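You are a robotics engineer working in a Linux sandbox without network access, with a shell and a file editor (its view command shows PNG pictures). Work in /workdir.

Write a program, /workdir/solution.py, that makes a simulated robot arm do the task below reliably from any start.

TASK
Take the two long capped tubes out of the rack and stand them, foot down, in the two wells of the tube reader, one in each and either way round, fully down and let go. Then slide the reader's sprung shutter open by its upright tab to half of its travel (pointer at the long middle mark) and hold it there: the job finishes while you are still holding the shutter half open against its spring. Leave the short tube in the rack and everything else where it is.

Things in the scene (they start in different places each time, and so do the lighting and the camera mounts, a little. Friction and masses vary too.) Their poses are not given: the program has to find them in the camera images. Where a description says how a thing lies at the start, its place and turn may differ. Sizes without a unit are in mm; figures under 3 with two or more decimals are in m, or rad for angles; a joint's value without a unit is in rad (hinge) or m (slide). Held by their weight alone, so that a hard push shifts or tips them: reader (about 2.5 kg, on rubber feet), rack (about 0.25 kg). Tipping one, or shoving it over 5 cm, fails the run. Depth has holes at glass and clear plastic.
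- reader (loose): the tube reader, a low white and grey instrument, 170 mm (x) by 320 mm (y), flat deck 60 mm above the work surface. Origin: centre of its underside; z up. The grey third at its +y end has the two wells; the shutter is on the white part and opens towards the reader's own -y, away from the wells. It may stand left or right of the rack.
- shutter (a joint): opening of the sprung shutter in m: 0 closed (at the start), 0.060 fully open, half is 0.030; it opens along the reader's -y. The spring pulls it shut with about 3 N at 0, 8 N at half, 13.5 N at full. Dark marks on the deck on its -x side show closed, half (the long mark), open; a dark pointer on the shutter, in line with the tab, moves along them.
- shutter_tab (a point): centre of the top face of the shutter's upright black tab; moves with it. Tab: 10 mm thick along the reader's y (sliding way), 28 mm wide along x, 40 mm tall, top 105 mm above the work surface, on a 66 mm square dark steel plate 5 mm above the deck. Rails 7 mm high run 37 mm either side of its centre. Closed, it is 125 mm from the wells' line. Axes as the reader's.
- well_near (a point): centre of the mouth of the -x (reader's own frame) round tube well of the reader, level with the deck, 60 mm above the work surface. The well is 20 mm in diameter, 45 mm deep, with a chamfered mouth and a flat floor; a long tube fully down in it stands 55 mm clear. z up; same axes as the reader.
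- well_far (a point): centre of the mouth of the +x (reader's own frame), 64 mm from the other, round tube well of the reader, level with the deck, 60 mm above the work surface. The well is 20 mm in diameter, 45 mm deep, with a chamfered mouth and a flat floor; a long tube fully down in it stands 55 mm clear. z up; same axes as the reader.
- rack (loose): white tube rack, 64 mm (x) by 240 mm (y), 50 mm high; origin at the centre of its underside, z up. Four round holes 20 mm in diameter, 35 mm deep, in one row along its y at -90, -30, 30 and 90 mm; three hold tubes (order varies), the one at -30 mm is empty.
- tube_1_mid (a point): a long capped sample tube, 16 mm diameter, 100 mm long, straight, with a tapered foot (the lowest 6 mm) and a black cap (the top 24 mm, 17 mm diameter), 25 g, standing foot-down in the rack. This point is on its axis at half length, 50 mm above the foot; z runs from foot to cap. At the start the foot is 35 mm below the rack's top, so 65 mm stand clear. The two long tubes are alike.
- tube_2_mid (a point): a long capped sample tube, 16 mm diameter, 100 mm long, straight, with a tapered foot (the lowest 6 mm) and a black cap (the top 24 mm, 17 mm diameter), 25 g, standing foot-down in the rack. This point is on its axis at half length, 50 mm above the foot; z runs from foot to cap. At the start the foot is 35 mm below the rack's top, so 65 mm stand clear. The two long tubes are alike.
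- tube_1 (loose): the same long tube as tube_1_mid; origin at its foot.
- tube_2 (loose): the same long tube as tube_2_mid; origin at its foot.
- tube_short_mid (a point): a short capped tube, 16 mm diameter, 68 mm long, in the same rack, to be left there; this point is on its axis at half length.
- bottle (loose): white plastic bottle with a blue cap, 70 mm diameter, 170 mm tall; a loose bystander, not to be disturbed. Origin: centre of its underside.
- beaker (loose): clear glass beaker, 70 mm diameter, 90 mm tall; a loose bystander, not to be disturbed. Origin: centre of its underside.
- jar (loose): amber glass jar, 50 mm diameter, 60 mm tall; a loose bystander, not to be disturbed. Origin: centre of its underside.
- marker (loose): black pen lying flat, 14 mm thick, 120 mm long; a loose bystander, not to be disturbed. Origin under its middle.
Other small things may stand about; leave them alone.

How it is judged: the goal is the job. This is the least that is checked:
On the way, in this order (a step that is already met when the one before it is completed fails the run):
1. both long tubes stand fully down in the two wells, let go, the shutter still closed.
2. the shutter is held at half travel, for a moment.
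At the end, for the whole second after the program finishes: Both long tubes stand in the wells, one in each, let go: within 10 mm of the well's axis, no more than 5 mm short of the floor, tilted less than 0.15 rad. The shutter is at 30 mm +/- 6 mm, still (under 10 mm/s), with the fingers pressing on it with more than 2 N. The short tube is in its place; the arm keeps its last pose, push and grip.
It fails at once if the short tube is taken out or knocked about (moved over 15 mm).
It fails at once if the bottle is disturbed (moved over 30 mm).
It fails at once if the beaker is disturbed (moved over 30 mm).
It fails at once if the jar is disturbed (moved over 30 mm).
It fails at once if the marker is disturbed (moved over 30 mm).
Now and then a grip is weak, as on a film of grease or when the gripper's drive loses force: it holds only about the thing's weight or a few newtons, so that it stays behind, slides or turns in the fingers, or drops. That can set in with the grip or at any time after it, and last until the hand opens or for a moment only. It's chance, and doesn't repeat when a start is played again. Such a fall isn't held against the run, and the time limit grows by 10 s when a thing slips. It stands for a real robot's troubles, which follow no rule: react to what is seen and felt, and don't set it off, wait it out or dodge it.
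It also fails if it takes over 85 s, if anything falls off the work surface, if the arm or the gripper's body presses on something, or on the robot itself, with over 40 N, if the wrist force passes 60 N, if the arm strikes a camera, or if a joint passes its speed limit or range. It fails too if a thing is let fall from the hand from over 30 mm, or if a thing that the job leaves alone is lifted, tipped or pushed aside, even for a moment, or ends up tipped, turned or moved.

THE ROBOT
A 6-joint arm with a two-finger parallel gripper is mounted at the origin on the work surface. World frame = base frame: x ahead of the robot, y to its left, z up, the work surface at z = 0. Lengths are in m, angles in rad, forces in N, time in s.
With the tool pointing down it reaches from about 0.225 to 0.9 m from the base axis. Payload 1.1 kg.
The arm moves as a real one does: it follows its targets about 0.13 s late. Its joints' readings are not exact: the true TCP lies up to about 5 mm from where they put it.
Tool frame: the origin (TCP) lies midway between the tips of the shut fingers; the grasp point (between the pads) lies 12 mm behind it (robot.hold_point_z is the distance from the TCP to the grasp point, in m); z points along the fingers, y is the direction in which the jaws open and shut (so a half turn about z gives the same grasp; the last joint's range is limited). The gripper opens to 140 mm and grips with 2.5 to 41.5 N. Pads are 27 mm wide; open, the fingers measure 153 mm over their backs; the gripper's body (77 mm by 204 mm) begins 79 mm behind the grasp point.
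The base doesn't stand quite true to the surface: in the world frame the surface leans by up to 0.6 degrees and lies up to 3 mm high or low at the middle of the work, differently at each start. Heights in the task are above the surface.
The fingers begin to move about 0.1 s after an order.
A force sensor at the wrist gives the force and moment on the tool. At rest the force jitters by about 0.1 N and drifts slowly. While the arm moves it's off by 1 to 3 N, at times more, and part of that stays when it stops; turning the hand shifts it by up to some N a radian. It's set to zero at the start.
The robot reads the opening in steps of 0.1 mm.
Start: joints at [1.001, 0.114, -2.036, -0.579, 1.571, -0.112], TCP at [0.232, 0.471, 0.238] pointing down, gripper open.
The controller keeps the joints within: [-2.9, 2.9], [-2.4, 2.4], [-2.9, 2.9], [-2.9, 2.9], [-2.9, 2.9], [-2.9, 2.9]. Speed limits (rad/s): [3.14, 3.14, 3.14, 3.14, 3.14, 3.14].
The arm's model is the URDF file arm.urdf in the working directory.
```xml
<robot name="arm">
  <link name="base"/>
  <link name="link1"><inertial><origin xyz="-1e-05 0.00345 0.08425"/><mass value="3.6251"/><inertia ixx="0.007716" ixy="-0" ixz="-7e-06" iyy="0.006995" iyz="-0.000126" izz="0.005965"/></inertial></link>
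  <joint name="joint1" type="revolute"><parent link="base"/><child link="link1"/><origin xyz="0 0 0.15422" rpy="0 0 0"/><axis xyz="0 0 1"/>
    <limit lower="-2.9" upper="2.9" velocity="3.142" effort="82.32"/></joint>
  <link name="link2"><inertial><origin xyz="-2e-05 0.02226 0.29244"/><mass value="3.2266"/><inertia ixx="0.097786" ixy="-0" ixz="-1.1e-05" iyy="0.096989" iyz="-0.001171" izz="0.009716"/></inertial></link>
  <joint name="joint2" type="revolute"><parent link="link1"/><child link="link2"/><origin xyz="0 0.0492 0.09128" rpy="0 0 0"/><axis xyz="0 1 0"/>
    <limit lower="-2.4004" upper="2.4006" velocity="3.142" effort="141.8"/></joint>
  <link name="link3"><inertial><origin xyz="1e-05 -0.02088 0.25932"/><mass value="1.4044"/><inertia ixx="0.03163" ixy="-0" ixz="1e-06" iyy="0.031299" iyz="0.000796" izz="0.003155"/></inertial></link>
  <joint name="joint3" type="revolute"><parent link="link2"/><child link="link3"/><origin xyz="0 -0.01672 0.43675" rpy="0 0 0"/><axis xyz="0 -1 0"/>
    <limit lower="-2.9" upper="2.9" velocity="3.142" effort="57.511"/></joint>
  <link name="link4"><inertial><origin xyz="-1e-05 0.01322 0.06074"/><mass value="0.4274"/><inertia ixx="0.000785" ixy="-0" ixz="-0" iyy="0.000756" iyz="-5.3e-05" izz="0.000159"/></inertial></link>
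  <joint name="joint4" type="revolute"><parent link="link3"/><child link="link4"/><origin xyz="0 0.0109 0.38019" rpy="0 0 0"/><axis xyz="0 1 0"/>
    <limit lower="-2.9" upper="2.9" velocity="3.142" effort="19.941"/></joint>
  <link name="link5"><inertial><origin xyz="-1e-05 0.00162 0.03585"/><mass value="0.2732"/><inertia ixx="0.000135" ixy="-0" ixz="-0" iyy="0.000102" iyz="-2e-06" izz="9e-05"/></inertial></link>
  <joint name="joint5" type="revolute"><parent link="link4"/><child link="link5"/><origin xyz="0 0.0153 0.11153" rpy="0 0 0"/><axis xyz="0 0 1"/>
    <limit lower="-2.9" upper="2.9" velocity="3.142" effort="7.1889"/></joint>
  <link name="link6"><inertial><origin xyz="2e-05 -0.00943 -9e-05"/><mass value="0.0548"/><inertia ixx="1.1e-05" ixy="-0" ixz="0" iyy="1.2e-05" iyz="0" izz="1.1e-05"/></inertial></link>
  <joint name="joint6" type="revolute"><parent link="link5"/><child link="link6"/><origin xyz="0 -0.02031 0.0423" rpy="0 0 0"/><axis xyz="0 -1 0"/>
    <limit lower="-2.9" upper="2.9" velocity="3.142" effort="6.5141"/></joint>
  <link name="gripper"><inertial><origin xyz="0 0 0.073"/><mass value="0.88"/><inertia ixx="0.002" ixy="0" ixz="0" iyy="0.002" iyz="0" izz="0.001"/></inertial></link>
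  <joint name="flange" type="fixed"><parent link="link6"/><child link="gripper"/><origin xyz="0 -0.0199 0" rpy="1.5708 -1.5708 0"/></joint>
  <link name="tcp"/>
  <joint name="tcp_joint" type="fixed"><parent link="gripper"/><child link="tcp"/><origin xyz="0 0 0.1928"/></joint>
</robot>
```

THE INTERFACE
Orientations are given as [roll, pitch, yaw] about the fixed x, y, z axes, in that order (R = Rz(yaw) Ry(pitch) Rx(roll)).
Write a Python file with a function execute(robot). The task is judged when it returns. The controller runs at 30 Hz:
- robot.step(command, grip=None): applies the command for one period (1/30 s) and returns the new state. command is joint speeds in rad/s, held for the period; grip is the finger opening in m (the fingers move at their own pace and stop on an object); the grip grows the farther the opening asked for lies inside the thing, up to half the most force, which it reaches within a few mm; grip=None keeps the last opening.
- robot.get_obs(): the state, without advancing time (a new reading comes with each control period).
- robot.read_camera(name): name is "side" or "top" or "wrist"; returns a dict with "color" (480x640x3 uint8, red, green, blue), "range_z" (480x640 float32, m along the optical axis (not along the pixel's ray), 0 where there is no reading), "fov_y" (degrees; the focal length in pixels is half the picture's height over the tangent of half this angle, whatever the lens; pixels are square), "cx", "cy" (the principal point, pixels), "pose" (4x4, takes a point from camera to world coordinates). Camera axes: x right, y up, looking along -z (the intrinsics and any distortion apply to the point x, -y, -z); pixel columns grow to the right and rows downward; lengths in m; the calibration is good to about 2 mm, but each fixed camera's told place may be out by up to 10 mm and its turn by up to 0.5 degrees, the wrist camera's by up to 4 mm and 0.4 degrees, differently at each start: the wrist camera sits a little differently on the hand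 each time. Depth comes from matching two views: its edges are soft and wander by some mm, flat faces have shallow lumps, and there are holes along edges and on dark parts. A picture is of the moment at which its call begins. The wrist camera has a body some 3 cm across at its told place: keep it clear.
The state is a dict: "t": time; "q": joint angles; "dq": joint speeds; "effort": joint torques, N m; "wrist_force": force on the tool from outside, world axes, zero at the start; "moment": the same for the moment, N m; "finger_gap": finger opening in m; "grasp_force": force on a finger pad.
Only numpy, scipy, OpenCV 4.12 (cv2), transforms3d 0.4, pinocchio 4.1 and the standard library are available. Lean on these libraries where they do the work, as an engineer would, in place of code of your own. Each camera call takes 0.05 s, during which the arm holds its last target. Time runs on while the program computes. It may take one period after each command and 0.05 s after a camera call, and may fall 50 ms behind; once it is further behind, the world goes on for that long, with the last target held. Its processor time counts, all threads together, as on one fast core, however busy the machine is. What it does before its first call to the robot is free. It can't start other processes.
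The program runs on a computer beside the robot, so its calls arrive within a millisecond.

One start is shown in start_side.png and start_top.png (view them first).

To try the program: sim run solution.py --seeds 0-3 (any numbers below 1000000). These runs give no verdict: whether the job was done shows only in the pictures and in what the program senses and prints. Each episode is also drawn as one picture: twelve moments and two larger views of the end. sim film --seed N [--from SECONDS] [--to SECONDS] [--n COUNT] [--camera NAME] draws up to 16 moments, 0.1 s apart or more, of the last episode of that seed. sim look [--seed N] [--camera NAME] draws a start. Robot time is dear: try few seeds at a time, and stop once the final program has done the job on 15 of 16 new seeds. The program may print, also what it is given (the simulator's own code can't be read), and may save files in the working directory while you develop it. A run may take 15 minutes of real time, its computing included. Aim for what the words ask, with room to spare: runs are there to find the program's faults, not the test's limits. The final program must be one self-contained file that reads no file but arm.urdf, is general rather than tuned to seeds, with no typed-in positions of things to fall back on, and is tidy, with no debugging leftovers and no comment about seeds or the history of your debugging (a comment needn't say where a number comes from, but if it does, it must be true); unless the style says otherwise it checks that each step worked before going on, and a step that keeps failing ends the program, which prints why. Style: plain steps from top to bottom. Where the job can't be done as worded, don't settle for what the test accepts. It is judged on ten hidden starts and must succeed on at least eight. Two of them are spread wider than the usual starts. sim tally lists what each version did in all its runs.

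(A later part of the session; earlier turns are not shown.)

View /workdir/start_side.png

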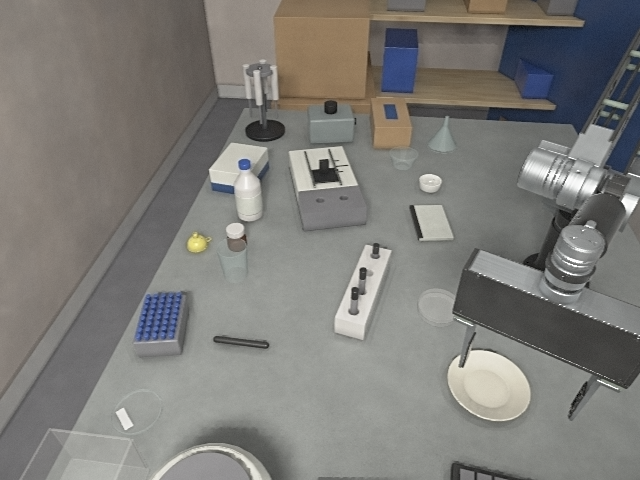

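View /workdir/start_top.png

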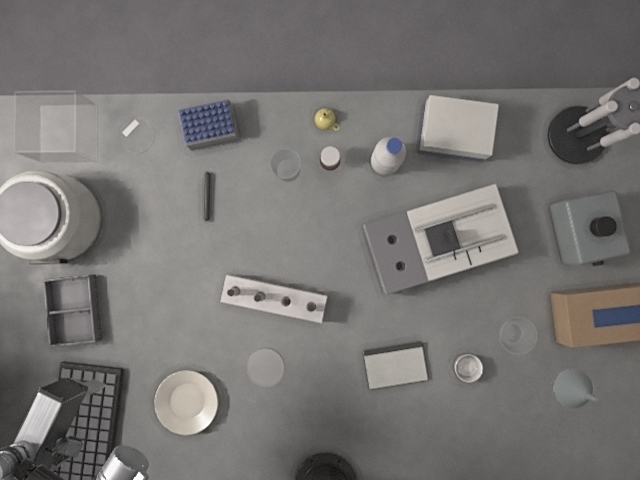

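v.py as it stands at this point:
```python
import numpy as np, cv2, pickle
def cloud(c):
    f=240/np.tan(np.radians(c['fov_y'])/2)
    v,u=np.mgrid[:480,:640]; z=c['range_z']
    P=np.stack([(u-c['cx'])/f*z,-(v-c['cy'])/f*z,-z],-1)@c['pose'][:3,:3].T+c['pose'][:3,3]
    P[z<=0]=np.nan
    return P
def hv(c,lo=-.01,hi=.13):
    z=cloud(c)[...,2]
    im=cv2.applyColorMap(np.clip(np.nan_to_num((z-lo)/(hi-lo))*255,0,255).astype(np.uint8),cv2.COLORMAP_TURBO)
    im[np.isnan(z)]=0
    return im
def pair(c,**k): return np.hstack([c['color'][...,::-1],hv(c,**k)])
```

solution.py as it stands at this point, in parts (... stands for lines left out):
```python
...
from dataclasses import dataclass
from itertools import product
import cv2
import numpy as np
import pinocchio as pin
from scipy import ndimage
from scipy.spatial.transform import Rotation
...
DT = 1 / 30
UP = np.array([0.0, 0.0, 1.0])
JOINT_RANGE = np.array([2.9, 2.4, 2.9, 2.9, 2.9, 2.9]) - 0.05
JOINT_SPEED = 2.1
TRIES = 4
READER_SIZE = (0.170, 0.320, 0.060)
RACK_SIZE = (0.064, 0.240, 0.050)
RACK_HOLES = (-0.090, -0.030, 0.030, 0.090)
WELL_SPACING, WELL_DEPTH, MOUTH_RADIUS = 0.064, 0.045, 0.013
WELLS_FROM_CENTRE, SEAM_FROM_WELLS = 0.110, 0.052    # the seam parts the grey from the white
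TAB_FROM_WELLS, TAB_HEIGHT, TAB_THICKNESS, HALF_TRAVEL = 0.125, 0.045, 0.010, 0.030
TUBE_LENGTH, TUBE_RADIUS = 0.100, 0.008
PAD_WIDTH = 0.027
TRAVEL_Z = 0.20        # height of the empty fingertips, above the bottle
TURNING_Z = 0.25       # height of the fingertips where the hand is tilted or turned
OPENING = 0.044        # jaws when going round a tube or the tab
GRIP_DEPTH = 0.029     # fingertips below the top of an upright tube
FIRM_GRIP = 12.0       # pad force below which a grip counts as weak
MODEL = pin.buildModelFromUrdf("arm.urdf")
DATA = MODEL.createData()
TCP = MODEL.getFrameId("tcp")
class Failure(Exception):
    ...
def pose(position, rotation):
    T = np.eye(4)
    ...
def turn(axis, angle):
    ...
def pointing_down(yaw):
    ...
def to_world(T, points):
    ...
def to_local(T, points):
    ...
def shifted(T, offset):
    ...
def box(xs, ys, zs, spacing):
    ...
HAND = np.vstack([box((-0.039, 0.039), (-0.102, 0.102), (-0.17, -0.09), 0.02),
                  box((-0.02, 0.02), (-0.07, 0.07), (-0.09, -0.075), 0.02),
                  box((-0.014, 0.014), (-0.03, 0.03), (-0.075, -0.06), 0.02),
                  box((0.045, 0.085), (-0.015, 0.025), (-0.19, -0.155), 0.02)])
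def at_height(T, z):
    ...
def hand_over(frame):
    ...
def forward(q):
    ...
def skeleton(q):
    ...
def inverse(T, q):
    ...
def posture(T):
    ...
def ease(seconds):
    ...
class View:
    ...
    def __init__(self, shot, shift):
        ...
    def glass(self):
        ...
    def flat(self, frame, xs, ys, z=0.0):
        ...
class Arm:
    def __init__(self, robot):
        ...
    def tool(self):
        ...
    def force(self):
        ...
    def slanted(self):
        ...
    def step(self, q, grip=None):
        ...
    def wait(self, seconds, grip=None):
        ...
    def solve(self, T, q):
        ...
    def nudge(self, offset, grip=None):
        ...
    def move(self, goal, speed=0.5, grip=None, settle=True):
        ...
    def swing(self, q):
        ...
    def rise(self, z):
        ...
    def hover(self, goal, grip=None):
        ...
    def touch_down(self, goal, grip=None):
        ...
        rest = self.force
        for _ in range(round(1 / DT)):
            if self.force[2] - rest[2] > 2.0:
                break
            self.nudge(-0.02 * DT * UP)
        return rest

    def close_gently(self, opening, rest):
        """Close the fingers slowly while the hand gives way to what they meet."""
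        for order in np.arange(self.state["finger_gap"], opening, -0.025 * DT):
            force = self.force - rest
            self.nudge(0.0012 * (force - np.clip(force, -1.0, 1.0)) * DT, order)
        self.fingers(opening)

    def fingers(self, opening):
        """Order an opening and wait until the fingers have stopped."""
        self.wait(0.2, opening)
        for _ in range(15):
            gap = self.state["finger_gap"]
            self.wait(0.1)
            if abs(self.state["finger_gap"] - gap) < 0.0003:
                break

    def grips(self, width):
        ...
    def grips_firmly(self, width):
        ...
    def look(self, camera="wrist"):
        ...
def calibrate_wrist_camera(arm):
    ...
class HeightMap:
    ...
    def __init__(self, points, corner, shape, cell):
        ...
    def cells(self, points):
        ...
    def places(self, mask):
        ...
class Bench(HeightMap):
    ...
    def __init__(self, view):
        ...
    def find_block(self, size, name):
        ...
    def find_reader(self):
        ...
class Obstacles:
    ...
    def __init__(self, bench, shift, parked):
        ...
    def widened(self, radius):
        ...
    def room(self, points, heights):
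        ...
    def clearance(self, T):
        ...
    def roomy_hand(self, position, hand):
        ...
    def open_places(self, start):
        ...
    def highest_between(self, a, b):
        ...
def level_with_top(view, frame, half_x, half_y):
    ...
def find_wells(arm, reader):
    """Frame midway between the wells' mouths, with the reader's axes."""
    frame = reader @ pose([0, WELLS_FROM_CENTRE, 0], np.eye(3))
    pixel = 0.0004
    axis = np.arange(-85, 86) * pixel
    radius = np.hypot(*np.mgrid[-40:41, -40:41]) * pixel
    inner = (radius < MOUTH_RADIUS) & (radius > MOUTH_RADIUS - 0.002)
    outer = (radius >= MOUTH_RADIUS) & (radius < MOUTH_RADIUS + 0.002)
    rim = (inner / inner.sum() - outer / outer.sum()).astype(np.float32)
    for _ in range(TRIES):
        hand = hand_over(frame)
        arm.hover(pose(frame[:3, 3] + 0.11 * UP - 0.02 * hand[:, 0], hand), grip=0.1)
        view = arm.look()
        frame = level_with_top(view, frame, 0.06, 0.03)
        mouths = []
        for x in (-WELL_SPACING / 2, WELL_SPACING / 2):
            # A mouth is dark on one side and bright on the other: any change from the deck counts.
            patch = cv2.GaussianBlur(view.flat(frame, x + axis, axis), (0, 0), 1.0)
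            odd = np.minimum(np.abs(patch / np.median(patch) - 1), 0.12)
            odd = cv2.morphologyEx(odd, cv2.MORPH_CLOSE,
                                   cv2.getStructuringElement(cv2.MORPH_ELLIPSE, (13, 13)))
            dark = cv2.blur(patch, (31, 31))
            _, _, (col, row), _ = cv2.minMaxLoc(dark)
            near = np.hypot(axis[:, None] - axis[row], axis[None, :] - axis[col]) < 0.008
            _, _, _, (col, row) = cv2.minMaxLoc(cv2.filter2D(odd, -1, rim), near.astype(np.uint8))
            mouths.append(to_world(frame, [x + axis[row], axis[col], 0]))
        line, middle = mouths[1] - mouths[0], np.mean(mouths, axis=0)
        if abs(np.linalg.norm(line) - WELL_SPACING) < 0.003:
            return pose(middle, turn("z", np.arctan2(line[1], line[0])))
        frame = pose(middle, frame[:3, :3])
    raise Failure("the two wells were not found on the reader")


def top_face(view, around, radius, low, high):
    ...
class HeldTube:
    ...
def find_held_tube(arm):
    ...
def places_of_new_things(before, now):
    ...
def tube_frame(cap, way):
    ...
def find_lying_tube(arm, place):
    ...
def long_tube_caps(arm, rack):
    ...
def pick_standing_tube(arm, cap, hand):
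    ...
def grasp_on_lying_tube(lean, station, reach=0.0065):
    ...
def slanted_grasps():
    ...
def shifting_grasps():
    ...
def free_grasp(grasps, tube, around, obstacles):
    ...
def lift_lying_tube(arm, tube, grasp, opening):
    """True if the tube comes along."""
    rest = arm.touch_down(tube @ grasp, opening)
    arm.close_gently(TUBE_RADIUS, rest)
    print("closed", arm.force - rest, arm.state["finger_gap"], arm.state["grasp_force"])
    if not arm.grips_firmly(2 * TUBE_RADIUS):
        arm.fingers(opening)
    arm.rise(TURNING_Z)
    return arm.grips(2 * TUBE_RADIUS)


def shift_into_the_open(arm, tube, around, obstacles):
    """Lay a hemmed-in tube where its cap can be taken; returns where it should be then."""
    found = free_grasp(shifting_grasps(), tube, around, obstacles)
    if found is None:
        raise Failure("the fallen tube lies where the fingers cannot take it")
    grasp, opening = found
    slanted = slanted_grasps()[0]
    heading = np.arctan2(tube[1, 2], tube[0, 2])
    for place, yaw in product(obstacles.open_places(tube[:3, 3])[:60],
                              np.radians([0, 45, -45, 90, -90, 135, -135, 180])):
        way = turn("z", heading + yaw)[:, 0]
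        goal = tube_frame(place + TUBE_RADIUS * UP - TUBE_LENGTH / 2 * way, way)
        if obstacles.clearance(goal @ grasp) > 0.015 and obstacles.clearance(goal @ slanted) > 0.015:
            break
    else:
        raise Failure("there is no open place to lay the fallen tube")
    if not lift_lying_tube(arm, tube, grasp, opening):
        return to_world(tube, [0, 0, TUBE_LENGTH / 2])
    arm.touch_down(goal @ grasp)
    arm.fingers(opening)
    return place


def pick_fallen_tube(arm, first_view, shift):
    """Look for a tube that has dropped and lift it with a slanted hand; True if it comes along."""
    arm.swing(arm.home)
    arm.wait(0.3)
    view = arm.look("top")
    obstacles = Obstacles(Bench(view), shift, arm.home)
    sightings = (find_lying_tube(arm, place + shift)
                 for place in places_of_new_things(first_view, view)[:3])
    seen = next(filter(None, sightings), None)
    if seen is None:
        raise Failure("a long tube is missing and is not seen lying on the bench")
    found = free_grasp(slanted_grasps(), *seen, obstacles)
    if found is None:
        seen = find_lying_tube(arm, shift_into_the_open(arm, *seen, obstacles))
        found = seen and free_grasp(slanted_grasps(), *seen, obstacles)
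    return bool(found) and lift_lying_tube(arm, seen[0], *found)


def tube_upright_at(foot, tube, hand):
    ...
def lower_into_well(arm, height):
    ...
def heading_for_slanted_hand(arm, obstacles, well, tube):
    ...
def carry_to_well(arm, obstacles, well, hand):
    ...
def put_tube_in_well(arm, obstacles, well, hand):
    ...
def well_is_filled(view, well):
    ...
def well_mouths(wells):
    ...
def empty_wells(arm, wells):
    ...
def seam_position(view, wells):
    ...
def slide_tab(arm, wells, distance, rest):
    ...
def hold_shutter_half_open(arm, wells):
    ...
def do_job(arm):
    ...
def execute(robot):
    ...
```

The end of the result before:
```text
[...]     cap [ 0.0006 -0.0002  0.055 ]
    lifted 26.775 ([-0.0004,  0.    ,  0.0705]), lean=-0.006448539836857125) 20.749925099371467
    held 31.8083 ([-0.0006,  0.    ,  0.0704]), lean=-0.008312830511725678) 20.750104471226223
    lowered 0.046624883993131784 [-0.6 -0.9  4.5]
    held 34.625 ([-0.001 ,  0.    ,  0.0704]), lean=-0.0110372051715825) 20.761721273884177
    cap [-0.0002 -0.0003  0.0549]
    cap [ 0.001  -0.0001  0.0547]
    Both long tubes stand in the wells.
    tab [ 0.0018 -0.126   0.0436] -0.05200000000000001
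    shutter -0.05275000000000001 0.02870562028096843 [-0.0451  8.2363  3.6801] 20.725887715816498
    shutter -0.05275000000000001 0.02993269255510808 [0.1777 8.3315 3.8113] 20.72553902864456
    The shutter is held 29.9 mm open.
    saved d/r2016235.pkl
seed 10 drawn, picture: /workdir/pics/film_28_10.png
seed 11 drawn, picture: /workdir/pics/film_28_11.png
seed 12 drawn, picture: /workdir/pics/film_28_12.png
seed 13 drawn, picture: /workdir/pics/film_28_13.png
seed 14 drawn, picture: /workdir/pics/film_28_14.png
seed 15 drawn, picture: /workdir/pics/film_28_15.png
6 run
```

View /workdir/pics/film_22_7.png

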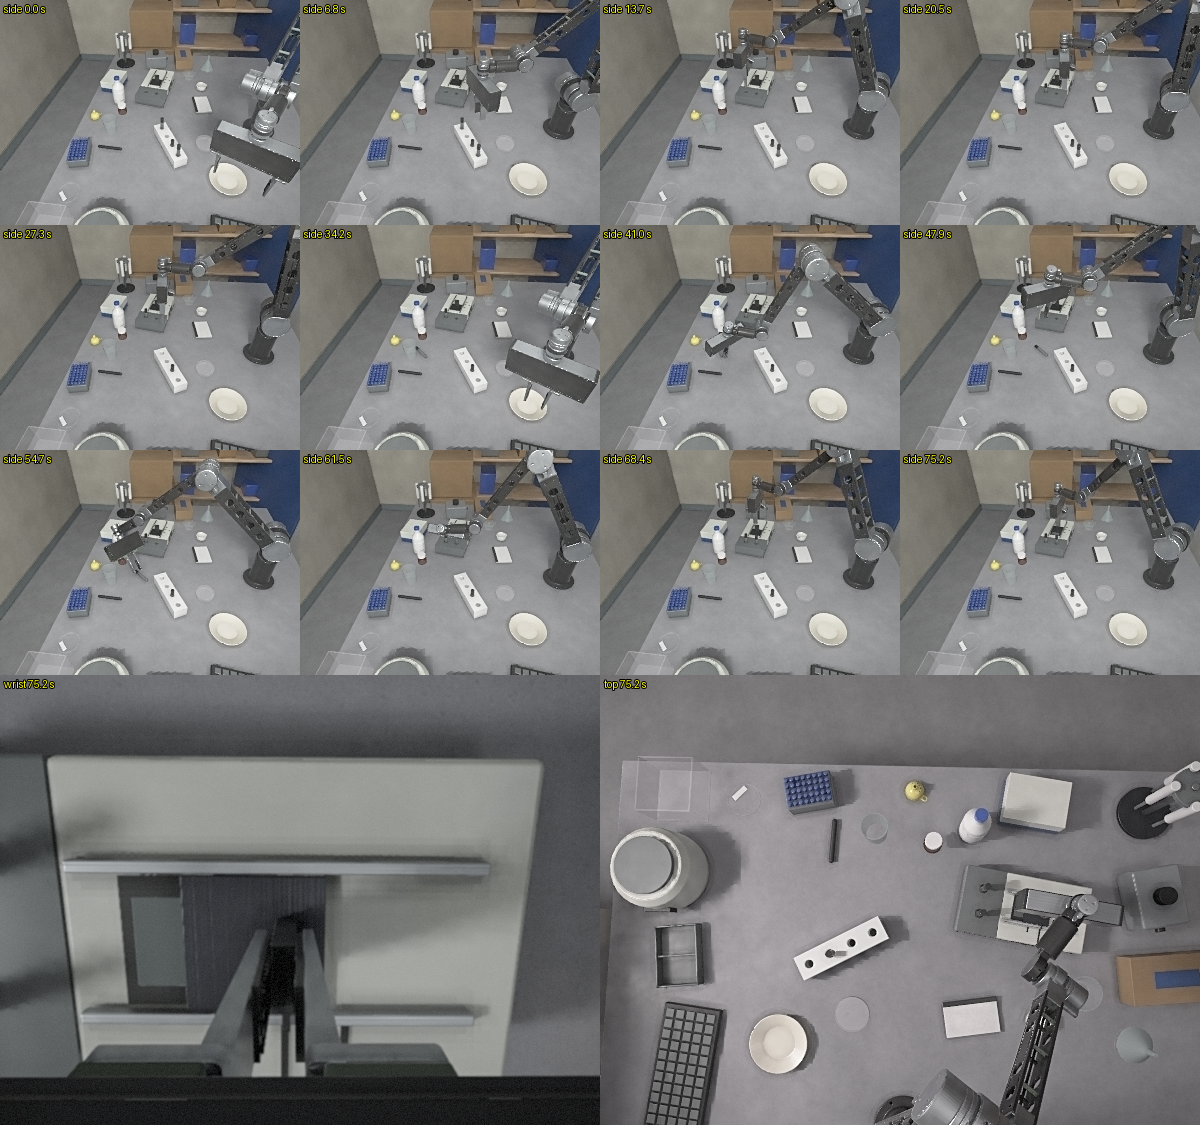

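```bash
cd /workdir; python -c "
from v import *
import glob
ims=[]
for f in sorted(glob.glob('d/r20*'))+['d/r1989489.pkl','d/r1989558.pkl']:
    p,log=pickle.load(open(f,'rb'))
    ims.append(cv2.resize(p[-1]['color'][330:450,250:370,::-1],None,fx=3,fy=3,interpolation=2))
cv2.imwrite('m.png',np.vstack([np.hstack(ims[:4]),np.hstack(ims[4:8])]))"
cat e0.py > edit5.py; cat >> edit5.py <<'E'
import re
between('    def close_gently','    def fingers(self','''    def fingers_gently(self, opening, rest):
        """Move the fingers slowly while the hand gives way to what they meet."""
        gap = self.state["finger_gap"]
        for order in np.linspace(gap, opening, int(abs(opening - gap) / (0.025 * DT)) + 1):
            force = self.force - rest
            self.nudge(0.0012 * (force - np.clip(force, -1.0, 1.0)) * DT, order)
        self.fingers(opening)

''')
rep('arm.close_gently(','arm.fingers_gently(')
rep('''    arm.touch_down(goal @ grasp)
    arm.fingers(opening)
''','''    rest = arm.touch_down(goal @ grasp)
    arm.fingers_gently(opening, rest)
''')
rep('''    if not arm.grips_firmly(2 * TUBE_RADIUS):
        arm.fingers(opening)
''','''    if not arm.grips_firmly(2 * TUBE_RADIUS):
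        print("The grip on the fallen tube is not firm; letting go.")
        arm.fingers_gently(opening, rest)
''')
rep('''        if abs(np.linalg.norm(line) - WELL_SPACING) < 0.003:
''','''        centred = np.linalg.norm(middle - frame[:3, 3]) < 0.014
        if centred and abs(np.linalg.norm(line) - WELL_SPACING) < 0.003:
''')
s=re.sub(r'\n *print\("(room|lying|grasp|closed|lifted|lowered|held|foot|cap|tab|shutter|cal)",.*','',s)
rep('''    arm.swing(arm.home)
''','''    print("A long tube is missing from the rack; looking for it.")
    arm.swing(arm.home)
''')
open('solution.py','w').write(s)
E
python edit5.py; cat solution.py; awk 'length>100{print FILENAME": "FNR": "length}' solution.py
```

View /workdir/m.png

```text
"""Stand the two long tubes in the reader's wells, then hold its shutter half open.

The top camera finds the reader and the rack roughly. Everything that has to fit is
then measured from close by with the wrist camera. Units: m, rad, N, s.
"""
from dataclasses import dataclass
from itertools import product

import cv2
import numpy as np
import pinocchio as pin
from scipy import ndimage
from scipy.spatial.transform import Rotation

cv2.setNumThreads(1)

DT = 1 / 30
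UP = np.array([0.0, 0.0, 1.0])
JOINT_RANGE = np.array([2.9, 2.4, 2.9, 2.9, 2.9, 2.9]) - 0.05
JOINT_SPEED = 2.1
TRIES = 4

READER_SIZE = (0.170, 0.320, 0.060)
RACK_SIZE = (0.064, 0.240, 0.050)
RACK_HOLES = (-0.090, -0.030, 0.030, 0.090)
WELL_SPACING, WELL_DEPTH, MOUTH_RADIUS = 0.064, 0.045, 0.013
WELLS_FROM_CENTRE, SEAM_FROM_WELLS = 0.110, 0.052    # the seam parts the grey from the white
TAB_FROM_WELLS, TAB_HEIGHT, TAB_THICKNESS, HALF_TRAVEL = 0.125, 0.045, 0.010, 0.030
TUBE_LENGTH, TUBE_RADIUS = 0.100, 0.008
PAD_WIDTH = 0.027

TRAVEL_Z = 0.20        # height of the empty fingertips, above the bottle
TURNING_Z = 0.25       # height of the fingertips where the hand is tilted or turned
OPENING = 0.044        # jaws when going round a tube or the tab
GRIP_DEPTH = 0.029     # fingertips below the top of an upright tube
FIRM_GRIP = 12.0       # pad force below which a grip counts as weak

MODEL = pin.buildModelFromUrdf("arm.urdf")
DATA = MODEL.createData()
TCP = MODEL.getFrameId("tcp")


class Failure(Exception):
    """A step could not be done; the message says why."""


# ---------------------------------------------------------------- geometry

def pose(position, rotation):
    T = np.eye(4)
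    T[:3, :3], T[:3, 3] = rotation, position
    return T


def turn(axis, angle):
    return Rotation.from_euler(axis, angle).as_matrix()


def pointing_down(yaw):
    return turn("z", yaw) @ turn("x", np.pi)


def to_world(T, points):
    return np.asarray(points) @ T[:3, :3].T + T[:3, 3]


def to_local(T, points):
    return (np.asarray(points) - T[:3, 3]) @ T[:3, :3]


def shifted(T, offset):
    return pose(T[:3, 3] + offset, T[:3, :3])


def box(xs, ys, zs, spacing):
    """Points that fill a box."""
    axes = [np.linspace(a, b, int(abs(b - a) / spacing) + 2) for a, b in (xs, ys, zs)]
    return np.stack(np.meshgrid(*axes), axis=-1).reshape(-1, 3)


# Gripper body, finger carriages and wrist camera, in the tool frame.
HAND = np.vstack([box((-0.039, 0.039), (-0.102, 0.102), (-0.17, -0.09), 0.02),
                  box((-0.02, 0.02), (-0.07, 0.07), (-0.09, -0.075), 0.02),
                  box((-0.014, 0.014), (-0.03, 0.03), (-0.075, -0.06), 0.02),
                  box((0.045, 0.085), (-0.015, 0.025), (-0.19, -0.155), 0.02)])


def at_height(T, z):
    return shifted(T, (z - T[2, 3]) * UP)


def hand_over(frame):
    """Hand pointing down, jaws along the frame's y, camera away from the base."""
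    yaw = np.arctan2(frame[1, 0], frame[0, 0])
    return pointing_down((yaw + np.pi / 2) % np.pi - np.pi / 2)


def forward(q):
    pin.framesForwardKinematics(MODEL, DATA, q)
    return DATA.oMf[TCP].homogeneous.copy()


def skeleton(q):
    """Points along the arm from the elbow to the last joint."""
    pin.forwardKinematics(MODEL, DATA, q)
    joints = [DATA.oMi[i].translation.copy() for i in (3, 4, 5, 6)]
    return np.linspace(joints[:-1], joints[1:], 8).reshape(-1, 3)


def inverse(T, q):
    """Joint angles near q for the pose T, or None if there are none within range."""
    for _ in range(40):
        now = forward(q)
        error = np.r_[T[:3, 3] - now[:3, 3], pin.log3(T[:3, :3] @ now[:3, :3].T)]
        if np.abs(error).max() < 1e-5:
            return q if (np.abs(q) < JOINT_RANGE).all() else None
        J = pin.computeFrameJacobian(MODEL, DATA, q, TCP, pin.LOCAL_WORLD_ALIGNED)
        step = np.linalg.solve(J.T @ J + 1e-6 * np.eye(6), J.T @ error)
        q = q + step * min(1.0, 0.4 / np.abs(step).max())
    return None


def posture(T):
    """Elbow-up joint angles for a pose with the hand tilted or turned any way, or None."""
    heading = np.arctan2(T[1, 3], T[0, 3])
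    twist = (heading - np.arctan2(-T[0, 1], T[1, 1]) + 2 * np.pi) % (2 * np.pi) - np.pi
    q = inverse(T, np.array([heading, 0.4, -2.0, -0.85, np.pi / 2, twist]))
    if q is None or q[2] > -0.5 or abs(q[3]) > 2.0 or abs(q[4] - np.pi / 2) > 1.1:
        return None
    return q


def ease(seconds):
    """Smooth progress from 0 to 1, one value a period; the peak rate is 1.875 / seconds."""
    u = np.linspace(0, 1, int(seconds / DT) + 2)[1:]
    return u ** 3 * (10 - 15 * u + 6 * u * u)


# ---------------------------------------------------------------- the robot

class View:
    """One picture, with its depth as points in the world."""

    def __init__(self, shot, shift):
        self.pose = shifted(np.asarray(shot["pose"]), shift)
        self.focal = 240 / np.tan(np.radians(shot["fov_y"]) / 2)
        self.centre = shot["cx"], shot["cy"]
        self.grey = cv2.cvtColor(shot["color"], cv2.COLOR_RGB2GRAY).astype(np.float32)
        self.depth = np.asarray(shot["range_z"])
        self.pixels = rows, cols = np.nonzero(self.depth > 0)
        z = self.depth[rows, cols]
        self.points = to_world(self.pose, np.c_[(cols - shot["cx"]) / self.focal * z,
                                                (shot["cy"] - rows) / self.focal * z, -z])
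        self.shades = self.grey[rows, cols]

    def glass(self):
        """Points on the work surface behind the large holes in the depth."""
        holes = cv2.morphologyEx(np.uint8(self.depth <= 0), cv2.MORPH_OPEN, np.ones((6, 6)))
        rows, cols = np.nonzero(holes)
        rays = np.c_[cols - self.centre[0], self.centre[1] - rows,
                     np.full(len(rows), -self.focal)] @ self.pose[:3, :3].T
        return self.pose[:3, 3] - rays * (self.pose[2, 3] / rays[:, 2:])

    def flat(self, frame, xs, ys, z=0.0):
        """Brightness on a grid in a plane of the frame: rows along xs, columns along ys."""
        grid = np.stack(np.broadcast_arrays(xs[:, None], ys[None, :], z), axis=-1)
        p = to_local(self.pose, to_world(frame, grid))
        cols = self.centre[0] - self.focal * p[..., 0] / p[..., 2]
        rows = self.centre[1] + self.focal * p[..., 1] / p[..., 2]
        return cv2.remap(self.grey, cols.astype(np.float32), rows.astype(np.float32),
                         cv2.INTER_LINEAR, borderMode=cv2.BORDER_REPLICATE)


class Arm:
    def __init__(self, robot):
        self.robot = robot
        self.state = robot.get_obs()
        self.target = np.array(self.state["q"])
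        self.home = self.target.copy()     # out of the top camera's way
        self.sag = np.zeros(6)             # joint readings minus targets, at rest
        self.camera_shift = np.zeros(3)    # true minus told camera place, tool frame

    @property
    def tool(self):
        return forward(np.array(self.state["q"]))

    @property
    def force(self):
        return np.array(self.state["wrist_force"])

    @property
    def slanted(self):
        return forward(self.target)[2, 2] > -0.97

    def step(self, q, grip=None):
        speed = np.clip((q - self.target) / DT, -1.3 * JOINT_SPEED, 1.3 * JOINT_SPEED)
        self.state = self.robot.step(speed, grip)
        self.target = self.target + speed * DT

    def wait(self, seconds, grip=None):
        for _ in range(round(seconds / DT)):
            self.step(self.target, grip)

    def solve(self, T, q):
        q = inverse(T, q)
        if q is None:
            raise Failure(f"the arm cannot reach {T[:3, 3].round(3)}")
        return q

    def nudge(self, offset, grip=None):
        """Shift the hand's target by a small offset in one period."""
        self.step(self.solve(shifted(forward(self.target), offset), self.target), grip)

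    def move(self, goal, speed=0.5, grip=None, settle=True):
        """Move the fingertips smoothly along a straight line; speed is the peak speed."""
        start = forward(self.target + self.sag)
        line = goal[:3, 3] - start[:3, 3]
        swing = pin.log3(goal[:3, :3] @ start[:3, :3].T)
        knots = np.linspace(0, 1, 25)
        path = [self.target + self.sag]
        for s in knots[1:]:
            path.append(self.solve(pose(start[:3, 3] + s * line,
                                        pin.exp3(s * swing) @ start[:3, :3]), path[-1]))
        path = np.array(path) - self.sag
        length = np.linalg.norm(line)
        joint_rate = np.abs(np.diff(path, axis=0)).max() / knots[1]
        seconds = max(1.875 * length / speed, 1.875 * joint_rate / JOINT_SPEED,
                      2.0 * np.sqrt(length), 0.2)
        for s in ease(seconds):
            self.step(np.array([np.interp(s, knots, joint) for joint in path.T]), grip)
        if settle:
            self.wait(0.3)

    def swing(self, q):
        """Rise clear of everything, then move straight in joint space."""
        if q is None:
            raise Failure("the hand cannot be turned as needed")
        self.rise(TURNING_Z)
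        start = self.target
        for s in ease(max(1.875 * np.abs(q - start).max() / JOINT_SPEED, 0.8)):
            self.step(start + s * (q - start))

    def rise(self, z):
        if self.tool[2, 3] < z - 0.005:
            self.move(at_height(forward(self.target + self.sag), z), settle=False)

    def hover(self, goal, grip=None):
        """Bring the empty hand to a pose in free space, crossing at the travel height."""
        if self.slanted:
            self.swing(posture(at_height(goal, TURNING_Z)))
        elif np.linalg.norm(goal[:2, 3] - self.tool[:2, 3]) > 0.07:
            self.rise(TRAVEL_Z)
            if goal[2, 3] < TRAVEL_Z:
                self.move(at_height(goal, TRAVEL_Z), grip=grip, settle=False)
        self.move(goal, grip=grip)
        self.sag = np.array(self.state["q"]) - self.target

    def touch_down(self, goal, grip=None):
        """Come down from above to a touch at about a pose; returns the untouched force."""
        self.swing(posture(at_height(goal, TURNING_Z)))
        self.move(shifted(goal, 0.014 * UP), grip=grip)
        rest = self.force
        for _ in range(round(1 / DT)):
            if self.force[2] - rest[2] > 2.0:
                break
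            self.nudge(-0.02 * DT * UP)
        return rest

    def fingers_gently(self, opening, rest):
        """Move the fingers slowly while the hand gives way to what they meet."""
        gap = self.state["finger_gap"]
        for order in np.linspace(gap, opening, int(abs(opening - gap) / (0.025 * DT)) + 1):
            force = self.force - rest
            self.nudge(0.0012 * (force - np.clip(force, -1.0, 1.0)) * DT, order)
        self.fingers(opening)

    def fingers(self, opening):
        """Order an opening and wait until the fingers have stopped."""
        self.wait(0.2, opening)
        for _ in range(15):
            gap = self.state["finger_gap"]
            self.wait(0.1)
            if abs(self.state["finger_gap"] - gap) < 0.0003:
                break

    def grips(self, width):
        return abs(self.state["finger_gap"] - width) < 0.004

    def grips_firmly(self, width):
        return self.grips(width) and self.state["grasp_force"] > FIRM_GRIP

    def look(self, camera="wrist"):
        shift = self.tool[:3, :3] @ self.camera_shift if camera == "wrist" else np.zeros(3)
        return View(self.robot.read_camera(camera), shift)


def calibrate_wrist_camera(arm):
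    """Correct the camera's told place so that the open pads are seen where they are."""
    p = to_local(arm.tool, arm.look().points)
    p = p[(p[:, 2] > -0.045) & (p[:, 2] < -0.010) & (np.abs(p[:, 0]) < 0.025)]
    fronts, faces = [], []
    for side in (-1, 1):
        pad = p[np.abs(p[:, 1] - side * arm.state["finger_gap"] / 2) < 0.012]
        face = pad[np.abs(pad[:, 0]) < 0.006]
        if len(face) < 30:
            raise Failure("the wrist camera does not see the finger pads")
        fronts.append(np.percentile(pad[:, 0], 90))
        faces.append(np.median(face[:, 1]))
    arm.camera_shift += [PAD_WIDTH / 2 - np.mean(fronts), -np.mean(faces), 0.0]


# ---------------------------------------------------------------- finding things

class HeightMap:
    """The highest point in each cell of a level grid."""

    def __init__(self, points, corner, shape, cell):
        self.corner, self.cell = np.asarray(corner), cell
        self.heights = np.zeros(shape)
        np.maximum.at(self.heights, self.cells(points), points[:, 2])
        self.heights[[0, -1], :] = self.heights[:, [0, -1]] = 0.0    # all that lies beyond

    def cells(self, points):
        index = np.floor((points[..., :2] - self.corner) / self.cell).astype(int)
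        index = np.clip(index, 0, np.array(self.heights.shape) - 1)
        return index[..., 0], index[..., 1]

    def places(self, mask):
        """The chosen cells as points."""
        return np.c_[self.corner + (np.argwhere(mask) + 0.5) * self.cell, self.heights[mask]]


class Bench(HeightMap):
    """Heights above the work surface as the top camera sees them."""

    def __init__(self, view):
        near = (np.abs(view.points[:, :2] - [0.5, 0.0]) < [0.5, 0.7]).all(axis=1)
        self.points, self.shades = view.points[near], view.shades[near]
        basis = np.c_[self.points[:, :2], np.ones(len(self.points))]
        z = self.points[:, 2]
        plane = np.zeros(3)
        for tolerance in (0.025, 0.012, 0.006):
            near = np.flatnonzero(np.abs(z - basis @ plane) < tolerance)[::7]
            plane = np.linalg.lstsq(basis[near], z[near], rcond=None)[0]
        self.points[:, 2] -= basis @ plane
        super().__init__(self.points, (0.0, -0.7), (200, 280), 0.005)
        self.glass = np.zeros(self.heights.shape, bool)
        self.glass[self.cells(view.glass())] = True

    def find_block(self, size, name):
        """Frame on the top of the free-standing block that best matches the size."""
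        raised = ((self.heights > size[2] - 0.015) & (self.heights < 0.125)).astype(np.float32)
        x, y = np.mgrid[-42:43, -42:43] * self.cell
        best = (-np.inf,)
        for yaw in np.radians(np.arange(-90, 90, 3)):
            c, s = np.cos(yaw), np.sin(yaw)
            outside = np.maximum(np.abs(c * x + s * y) - size[0] / 2,
                                 np.abs(c * y - s * x) - size[1] / 2)
            top, rim = outside < 0, (outside > 0) & (outside < 0.02)
            kernel = (top / top.sum() - rim / rim.sum()).astype(np.float32)
            score = cv2.filter2D(raised, -1, kernel, borderType=cv2.BORDER_CONSTANT)
            _, peak, _, (col, row) = cv2.minMaxLoc(score)
            best = max(best, (peak, row, col, yaw))
        peak, row, col, yaw = best
        if peak < 0.6:
            raise Failure(f"the top camera does not see the {name}")
        xy = self.corner + (np.array([row, col]) + 0.5) * self.cell
        return pose([*xy, size[2]], turn("z", yaw))

    def find_reader(self):
        """The reader's frame at deck height, with +y towards its grey end."""
< truncated lines 372-564 >
...way
    first, last = np.percentile(along, [1, 99])
    if abs(last - first - TUBE_LENGTH) > 0.02:
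        return None
    # The ridge's cells lie on the upper side of the tube, on average most of a radius up.
    upwards = UP - way[2] * way
    middle = (ridge.mean(axis=0) + (first + last) / 2 * way
              - 0.85 * TUBE_RADIUS * upwards / np.linalg.norm(upwards))
    ends = [np.median(view.shades[np.linalg.norm(view.points - middle - s * way, axis=1) < 0.012])
            for s in (-0.038, 0.038)]
    if ends[0] > ends[1]:
        way = -way
    own = np.linalg.norm(np.cross(points - middle, way), axis=1) < 0.013
    own &= np.abs((points - middle) @ way) < TUBE_LENGTH / 2 + 0.005
    return (tube_frame(middle - TUBE_LENGTH / 2 * way, way),
            HeightMap(points[~own], around.corner, around.heights.shape, around.cell))


# ---------------------------------------------------------------- the tubes

def long_tube_caps(arm, rack):
    """Tops of the long tubes that stand in the rack."""
    hand = hand_over(rack)
    arm.hover(pose(rack[:3, 3] + (TRAVEL_Z - rack[2, 3]) * UP - 0.04 * hand[:, 0], hand),
              grip=OPENING)
    view = arm.look()
    rack = level_with_top(view, rack, 0.02, 0.10)
    caps = [top_face(view, to_world(rack, [0, y, 0]), 0.029, 0.05, 0.08) for y in RACK_HOLES]
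    return [cap for cap in caps if cap is not None]


def pick_standing_tube(arm, cap, hand):
    """Grip an upright tube by its cap and start to lift it; True if it comes along."""
    arm.hover(pose(cap + 0.025 * UP, hand), grip=OPENING)
    cap = top_face(arm.look(), cap, 0.02, -0.012, 0.012)
    if cap is None:
        return False
    grasp = pose(cap - GRIP_DEPTH * UP, hand)
    arm.move(shifted(grasp, (GRIP_DEPTH + 0.01) * UP), settle=False)
    arm.move(grasp, speed=0.15)
    arm.fingers(TUBE_RADIUS)
    if arm.grips_firmly(2 * TUBE_RADIUS):
        arm.move(shifted(grasp, 0.022 * UP), speed=0.1)
        tube = find_held_tube(arm)
        if (tube and arm.grips_firmly(2 * TUBE_RADIUS)
                and tube.foot[2] < TUBE_LENGTH - GRIP_DEPTH + 0.004):
            return True
        slid = tube.foot[2] - (TUBE_LENGTH - GRIP_DEPTH) if tube else 0.022
        arm.move(shifted(grasp, np.clip(slid, 0, 0.022) * UP), speed=0.08)
    print("The grip on the tube did not hold; letting go to try again.")
    arm.fingers(OPENING)
    arm.rise(cap[2] + 0.025)
    return False


def grasp_on_lying_tube(lean, station, reach=0.0065):
    """Tool pose in the tube's frame: the pads' lowest corners lie a reach below the axis."""
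    rotation = turn("y", -lean)
    to_middle = np.sign(round(np.cos(lean), 3)) * PAD_WIDTH / 2 * rotation[:, 0]
    return pose([-reach, 0, station] + to_middle, rotation)


def slanted_grasps():
    """Grasps on the cap from which the hand can stand the tube up, best first."""
    return [grasp_on_lying_tube(np.radians(lean), station)
            for lean, station in product((50, 40, 60, 70), (0.014, 0.020))]


def shifting_grasps():
    """Grasps anywhere along the tube, good for carrying it level, best first."""
    return [grasp_on_lying_tube(np.radians(lean), station, reach) @ pose([0, 0, 0], turn("z", flip))
            for reach, lean, station, flip in product((0.0065, 0.0035), (90, 70, 110, 55, 125),
                                                      (0.05, 0.035, 0.065, 0.02, 0.08), (0, np.pi))]


def free_grasp(grasps, tube, around, obstacles):
    """The first grasp, with an opening, that leaves room for the fingers and the hand."""
    for grasp, opening in product(grasps, (0.032, 0.024)):
        finger = box((-PAD_WIDTH / 2, PAD_WIDTH / 2), (TUBE_RADIUS, opening / 2 + 0.010),
                     (-0.06, 0.0), 0.003)
        fingers = to_world(tube @ grasp, np.vstack([finger, finger * [1, -1, 1]]))
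        if ((fingers[:, 2] - around.heights[around.cells(fingers)]).min() > -0.002
                and obstacles.clearance(tube @ grasp) > 0.006):
            return grasp, opening
    return None


def lift_lying_tube(arm, tube, grasp, opening):
    """True if the tube comes along."""
    rest = arm.touch_down(tube @ grasp, opening)
    arm.fingers_gently(TUBE_RADIUS, rest)
    if not arm.grips_firmly(2 * TUBE_RADIUS):
        print("The grip on the fallen tube is not firm; letting go.")
        arm.fingers_gently(opening, rest)
    arm.rise(TURNING_Z)
    return arm.grips(2 * TUBE_RADIUS)


def shift_into_the_open(arm, tube, around, obstacles):
    """Lay a hemmed-in tube where its cap can be taken; returns where it should be then."""
    found = free_grasp(shifting_grasps(), tube, around, obstacles)
    if found is None:
        raise Failure("the fallen tube lies where the fingers cannot take it")
    grasp, opening = found
    slanted = slanted_grasps()[0]
    heading = np.arctan2(tube[1, 2], tube[0, 2])
    for place, yaw in product(obstacles.open_places(tube[:3, 3])[:60],
                              np.radians([0, 45, -45, 90, -90, 135, -135, 180])):
        way = turn("z", heading + yaw)[:, 0]
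        goal = tube_frame(place + TUBE_RADIUS * UP - TUBE_LENGTH / 2 * way, way)
        if obstacles.clearance(goal @ grasp) > 0.015 and obstacles.clearance(goal @ slanted) > 0.015:
            break
    else:
        raise Failure("there is no open place to lay the fallen tube")
    if not lift_lying_tube(arm, tube, grasp, opening):
        return to_world(tube, [0, 0, TUBE_LENGTH / 2])
    rest = arm.touch_down(goal @ grasp)
    arm.fingers_gently(opening, rest)
    return place


def pick_fallen_tube(arm, first_view, shift):
    """Look for a tube that has dropped and lift it with a slanted hand; True if it comes along."""
    print("A long tube is missing from the rack; looking for it.")
    arm.swing(arm.home)
    arm.wait(0.3)
    view = arm.look("top")
    obstacles = Obstacles(Bench(view), shift, arm.home)
    sightings = (find_lying_tube(arm, place + shift)
                 for place in places_of_new_things(first_view, view)[:3])
    seen = next(filter(None, sightings), None)
    if seen is None:
        raise Failure("a long tube is missing and is not seen lying on the bench")
    found = free_grasp(slanted_grasps(), *seen, obstacles)
    if found is None:
        seen = find_lying_tube(arm, shift_into_the_open(arm, *seen, obstacles))
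        found = seen and free_grasp(slanted_grasps(), *seen, obstacles)
    return bool(found) and lift_lying_tube(arm, seen[0], *found)


def tube_upright_at(foot, tube, hand):
    """Pose of the tool that stands the held tube upright with its foot at a point."""
    rotation = hand @ turn("y", -tube.lean)
    return pose(foot - rotation @ tube.foot, rotation)


def lower_into_well(arm, height):
    """Lower the tube from a height above the mouth, giving way sideways, until it is stopped."""
    rest, start = arm.force, forward(arm.target)[2, 3]
    for _ in range(round(6 / DT)):
        depth = start - forward(arm.target)[2, 3] - height
        force = arm.force - rest
        if force[2] > 3.5 or depth > WELL_DEPTH + 0.004 or not arm.grips(2 * TUBE_RADIUS):
            break
        speed = np.interp(depth, [0.006, 0.012, WELL_DEPTH - 0.012, WELL_DEPTH - 0.005],
                          [0.025, 0.06, 0.06, 0.012])
        sideways = 0.0015 * (force[:2] - np.clip(force[:2], -1.0, 1.0))
        arm.nudge(np.r_[sideways, -speed] * DT)
    arm.wait(0.2)


def heading_for_slanted_hand(arm, obstacles, well, tube):
    """The hand's turn about the tube that leaves it room at the well, for the least motion."""
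    choices = []
    for yaw in np.radians(np.arange(0, 360, 15)):
        down = tube_upright_at(well - WELL_DEPTH * UP, tube, pointing_down(yaw))
        room = obstacles.clearance(down)
        if room > 0.005:
            choices.append((min(room, 0.03) - 0.004 * np.abs(posture(down) - arm.target).max(), yaw))
    if not choices:
        raise Failure("the slanted hand has no room at the well")
    return pointing_down(max(choices)[1])


def carry_to_well(arm, obstacles, well, hand):
    """Bring the held tube upright over a well; returns the hand's heading there."""
    tube = find_held_tube(arm) or find_held_tube(arm)
    if tube is None:
        return None
    if tube.lean > 0.25:
        hand = heading_for_slanted_hand(arm, obstacles, well, tube)
    else:
        hand = obstacles.roomy_hand(well + (TUBE_LENGTH - WELL_DEPTH - GRIP_DEPTH) * UP, hand)
    above = tube_upright_at(well + 0.03 * UP, tube, hand)
    if tube.lean > 0.25 or arm.slanted:
        arm.swing(posture(at_height(above, TURNING_Z)))
    else:
        tops = np.clip(obstacles.highest_between(arm.tool[:3, 3], well), well[2] + 0.055, 0.18)
        crossing = tube_upright_at(np.r_[well[:2], tops + 0.02], tube, hand)
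        arm.rise(crossing[2, 3])
        arm.move(crossing, speed=0.4, settle=False)
    arm.move(above)
    return hand


def put_tube_in_well(arm, obstacles, well, hand):
    """Carry the held tube to a well, lower it to the floor and let go."""
    hand = carry_to_well(arm, obstacles, well, hand)
    for _ in range(TRIES):
        tube = find_held_tube(arm)
        if not arm.grips(2 * TUBE_RADIUS):
            print("The tube has slipped out of the fingers.")
            break
        if hand is None:
            raise Failure("the tube in the fingers cannot be made out")
        if tube is None:
            continue
        foot = to_world(arm.tool, tube.foot) - well
        if foot[2] < 0.004 - WELL_DEPTH and np.hypot(*foot[:2]) < 0.008:
            break
        if foot[2] < 0.006:
            arm.move(shifted(arm.tool, (0.008 - foot[2]) * UP), speed=0.1, settle=False)
        arm.move(tube_upright_at(well + 0.008 * UP, tube, hand), speed=0.1)
        lower_into_well(arm, 0.008)
    else:
        raise Failure("the held tube cannot be brought down into the well")
    arm.fingers(OPENING)
    arm.rise(well[2] + 0.09)


def well_is_filled(view, well):
    cap = top_face(view, well, 0.02, 0.03, 0.075)
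    return (cap is not None and np.hypot(*(cap - well)[:2]) < 0.011
            and abs(cap[2] - well[2] - (TUBE_LENGTH - WELL_DEPTH)) < 0.004)


def well_mouths(wells):
    """The two mouths, the one farther from the robot first."""
    return [wells[:3, 3] + side * WELL_SPACING / 2 * hand_over(wells)[:, 0] for side in (1, -1)]


def empty_wells(arm, wells):
    """Mouths of the wells in which no tube stands fully down."""
    hand = hand_over(wells)
    arm.hover(pose(wells[:3, 3] + 0.10 * UP - 0.04 * hand[:, 0], hand), grip=OPENING)
    view = arm.look()
    return [mouth for mouth in well_mouths(wells) if not well_is_filled(view, mouth)]


# ---------------------------------------------------------------- the shutter

def seam_position(view, wells):
    """The y, in the wells' frame, of the seam between the reader's grey and white parts."""
    xs = np.linspace(0.045, 0.075, 31) * (hand_over(wells)[:, 0] @ wells[:3, 0])
    ys = np.arange(0.015, -0.025, -0.00025) - SEAM_FROM_WELLS
    profile = np.log(view.flat(wells, xs, ys) + 5).mean(axis=0)
    return ys[ndimage.gaussian_filter1d(profile, 3, order=1).argmax()]


def slide_tab(arm, wells, distance, rest):
    """Move the gripped tab along its rails, giving way across them.

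    The arm flexes under the pull and would otherwise lift and drag the reader;
    a light push downwards keeps the reader on its feet.
    """
    across, along = wells[:3, 0], -wells[:3, 1]
    progress = np.diff(np.r_[0.0, ease(max(1.875 * abs(distance) / 0.025, 0.3))])
    start = arm.tool[2, 3]
    for share in np.r_[progress, np.zeros(12)]:
        force = arm.force - rest
        sink = min(4.0 - force[2], 0.0) if arm.tool[2, 3] < start - 0.003 else 4.0 - force[2]
        give = 0.0006 * ((force @ across) * across - sink * UP)
        arm.nudge(share * distance * along + give * DT)


def hold_shutter_half_open(arm, wells):
    """Grip the tab and slide it to half travel; True if it is then held there."""
    hand = hand_over(wells)
    expected = to_world(wells, [0, -TAB_FROM_WELLS, TAB_HEIGHT])
    arm.hover(pose(expected + 0.025 * UP, hand), grip=OPENING)
    view = arm.look()
    tab = top_face(view, expected, 0.03, -0.01, 0.01)
    if tab is None:
        return False
    closed = seam_position(view, wells) - to_local(wells, tab)[1]
    grasp = pose(tab - 0.022 * UP - 0.001 * wells[:3, 1], hand)
    arm.move(shifted(grasp, 0.03 * UP), settle=False)
    arm.move(grasp, speed=0.15)
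    rest = arm.force
    arm.fingers(0.0)
    opened = 0.0
    for _ in range(TRIES):
        if not arm.grips_firmly(TAB_THICKNESS):
            break
        slide_tab(arm, wells, HALF_TRAVEL - opened, rest)
        seam = seam_position(arm.look(), wells)
        opened = seam - to_local(wells, arm.tool[:3, 3])[1] - closed
        if abs(opened - HALF_TRAVEL) < 0.001:
            arm.wait(0.6)
            if arm.grips_firmly(TAB_THICKNESS) and (arm.force - rest) @ wells[:3, 1] > 4.0:
                print(f"The shutter is held {1000 * opened:.1f} mm open.")
                return True
    print("The shutter is not held at half travel; easing it shut to try again.")
    slide_tab(arm, wells, 0.002 - opened, rest)
    arm.fingers(OPENING)
    return False


# ---------------------------------------------------------------- the job

def do_job(arm):
    # 1. Find the reader and the rack from above, then the wells from close by.
    first_view = arm.look("top")
    bench = Bench(first_view)
    reader = bench.find_reader()
    rack = bench.find_block(RACK_SIZE, "rack")
    arm.fingers(OPENING)
    calibrate_wrist_camera(arm)
    wells = find_wells(arm, reader)
    shift = wells[:3, 3] - to_world(reader, [0, WELLS_FROM_CENTRE, 0])    # top camera's error
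    obstacles = Obstacles(bench, shift, arm.home)
    rack = shifted(rack, shift)

    # 2. Fill the wells one at a time, looking after each tube at which are still empty.
    empty = well_mouths(wells)
    for _ in range(2 + TRIES):
        caps = long_tube_caps(arm, rack)
        if len(caps) >= len(empty):
            cap = min(caps, key=lambda cap: np.linalg.norm(cap - empty[0]))
            hand = obstacles.roomy_hand(cap - GRIP_DEPTH * UP, hand_over(rack))
            holding = pick_standing_tube(arm, cap, hand)
        else:
            holding = pick_fallen_tube(arm, first_view, shift)
        if holding:
            put_tube_in_well(arm, obstacles, empty[0], hand_over(wells))
            empty = empty_wells(arm, wells)
        if not empty:
            break
    else:
        raise Failure("a well is still empty after several tries")
    print("Both long tubes stand in the wells.")

    # 3. Slide the shutter half open and keep holding it.
    if not any(hold_shutter_half_open(arm, wells) for _ in range(TRIES)):
        raise Failure("the shutter cannot be held half open")


def execute(robot):
    try:
        do_job(Arm(robot))
    except Failure as reason:
        print(f"Stopped: {reason}.")
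solution.py: 558: 101
solution.py: 674: 101
solution.py: 732: 101
```

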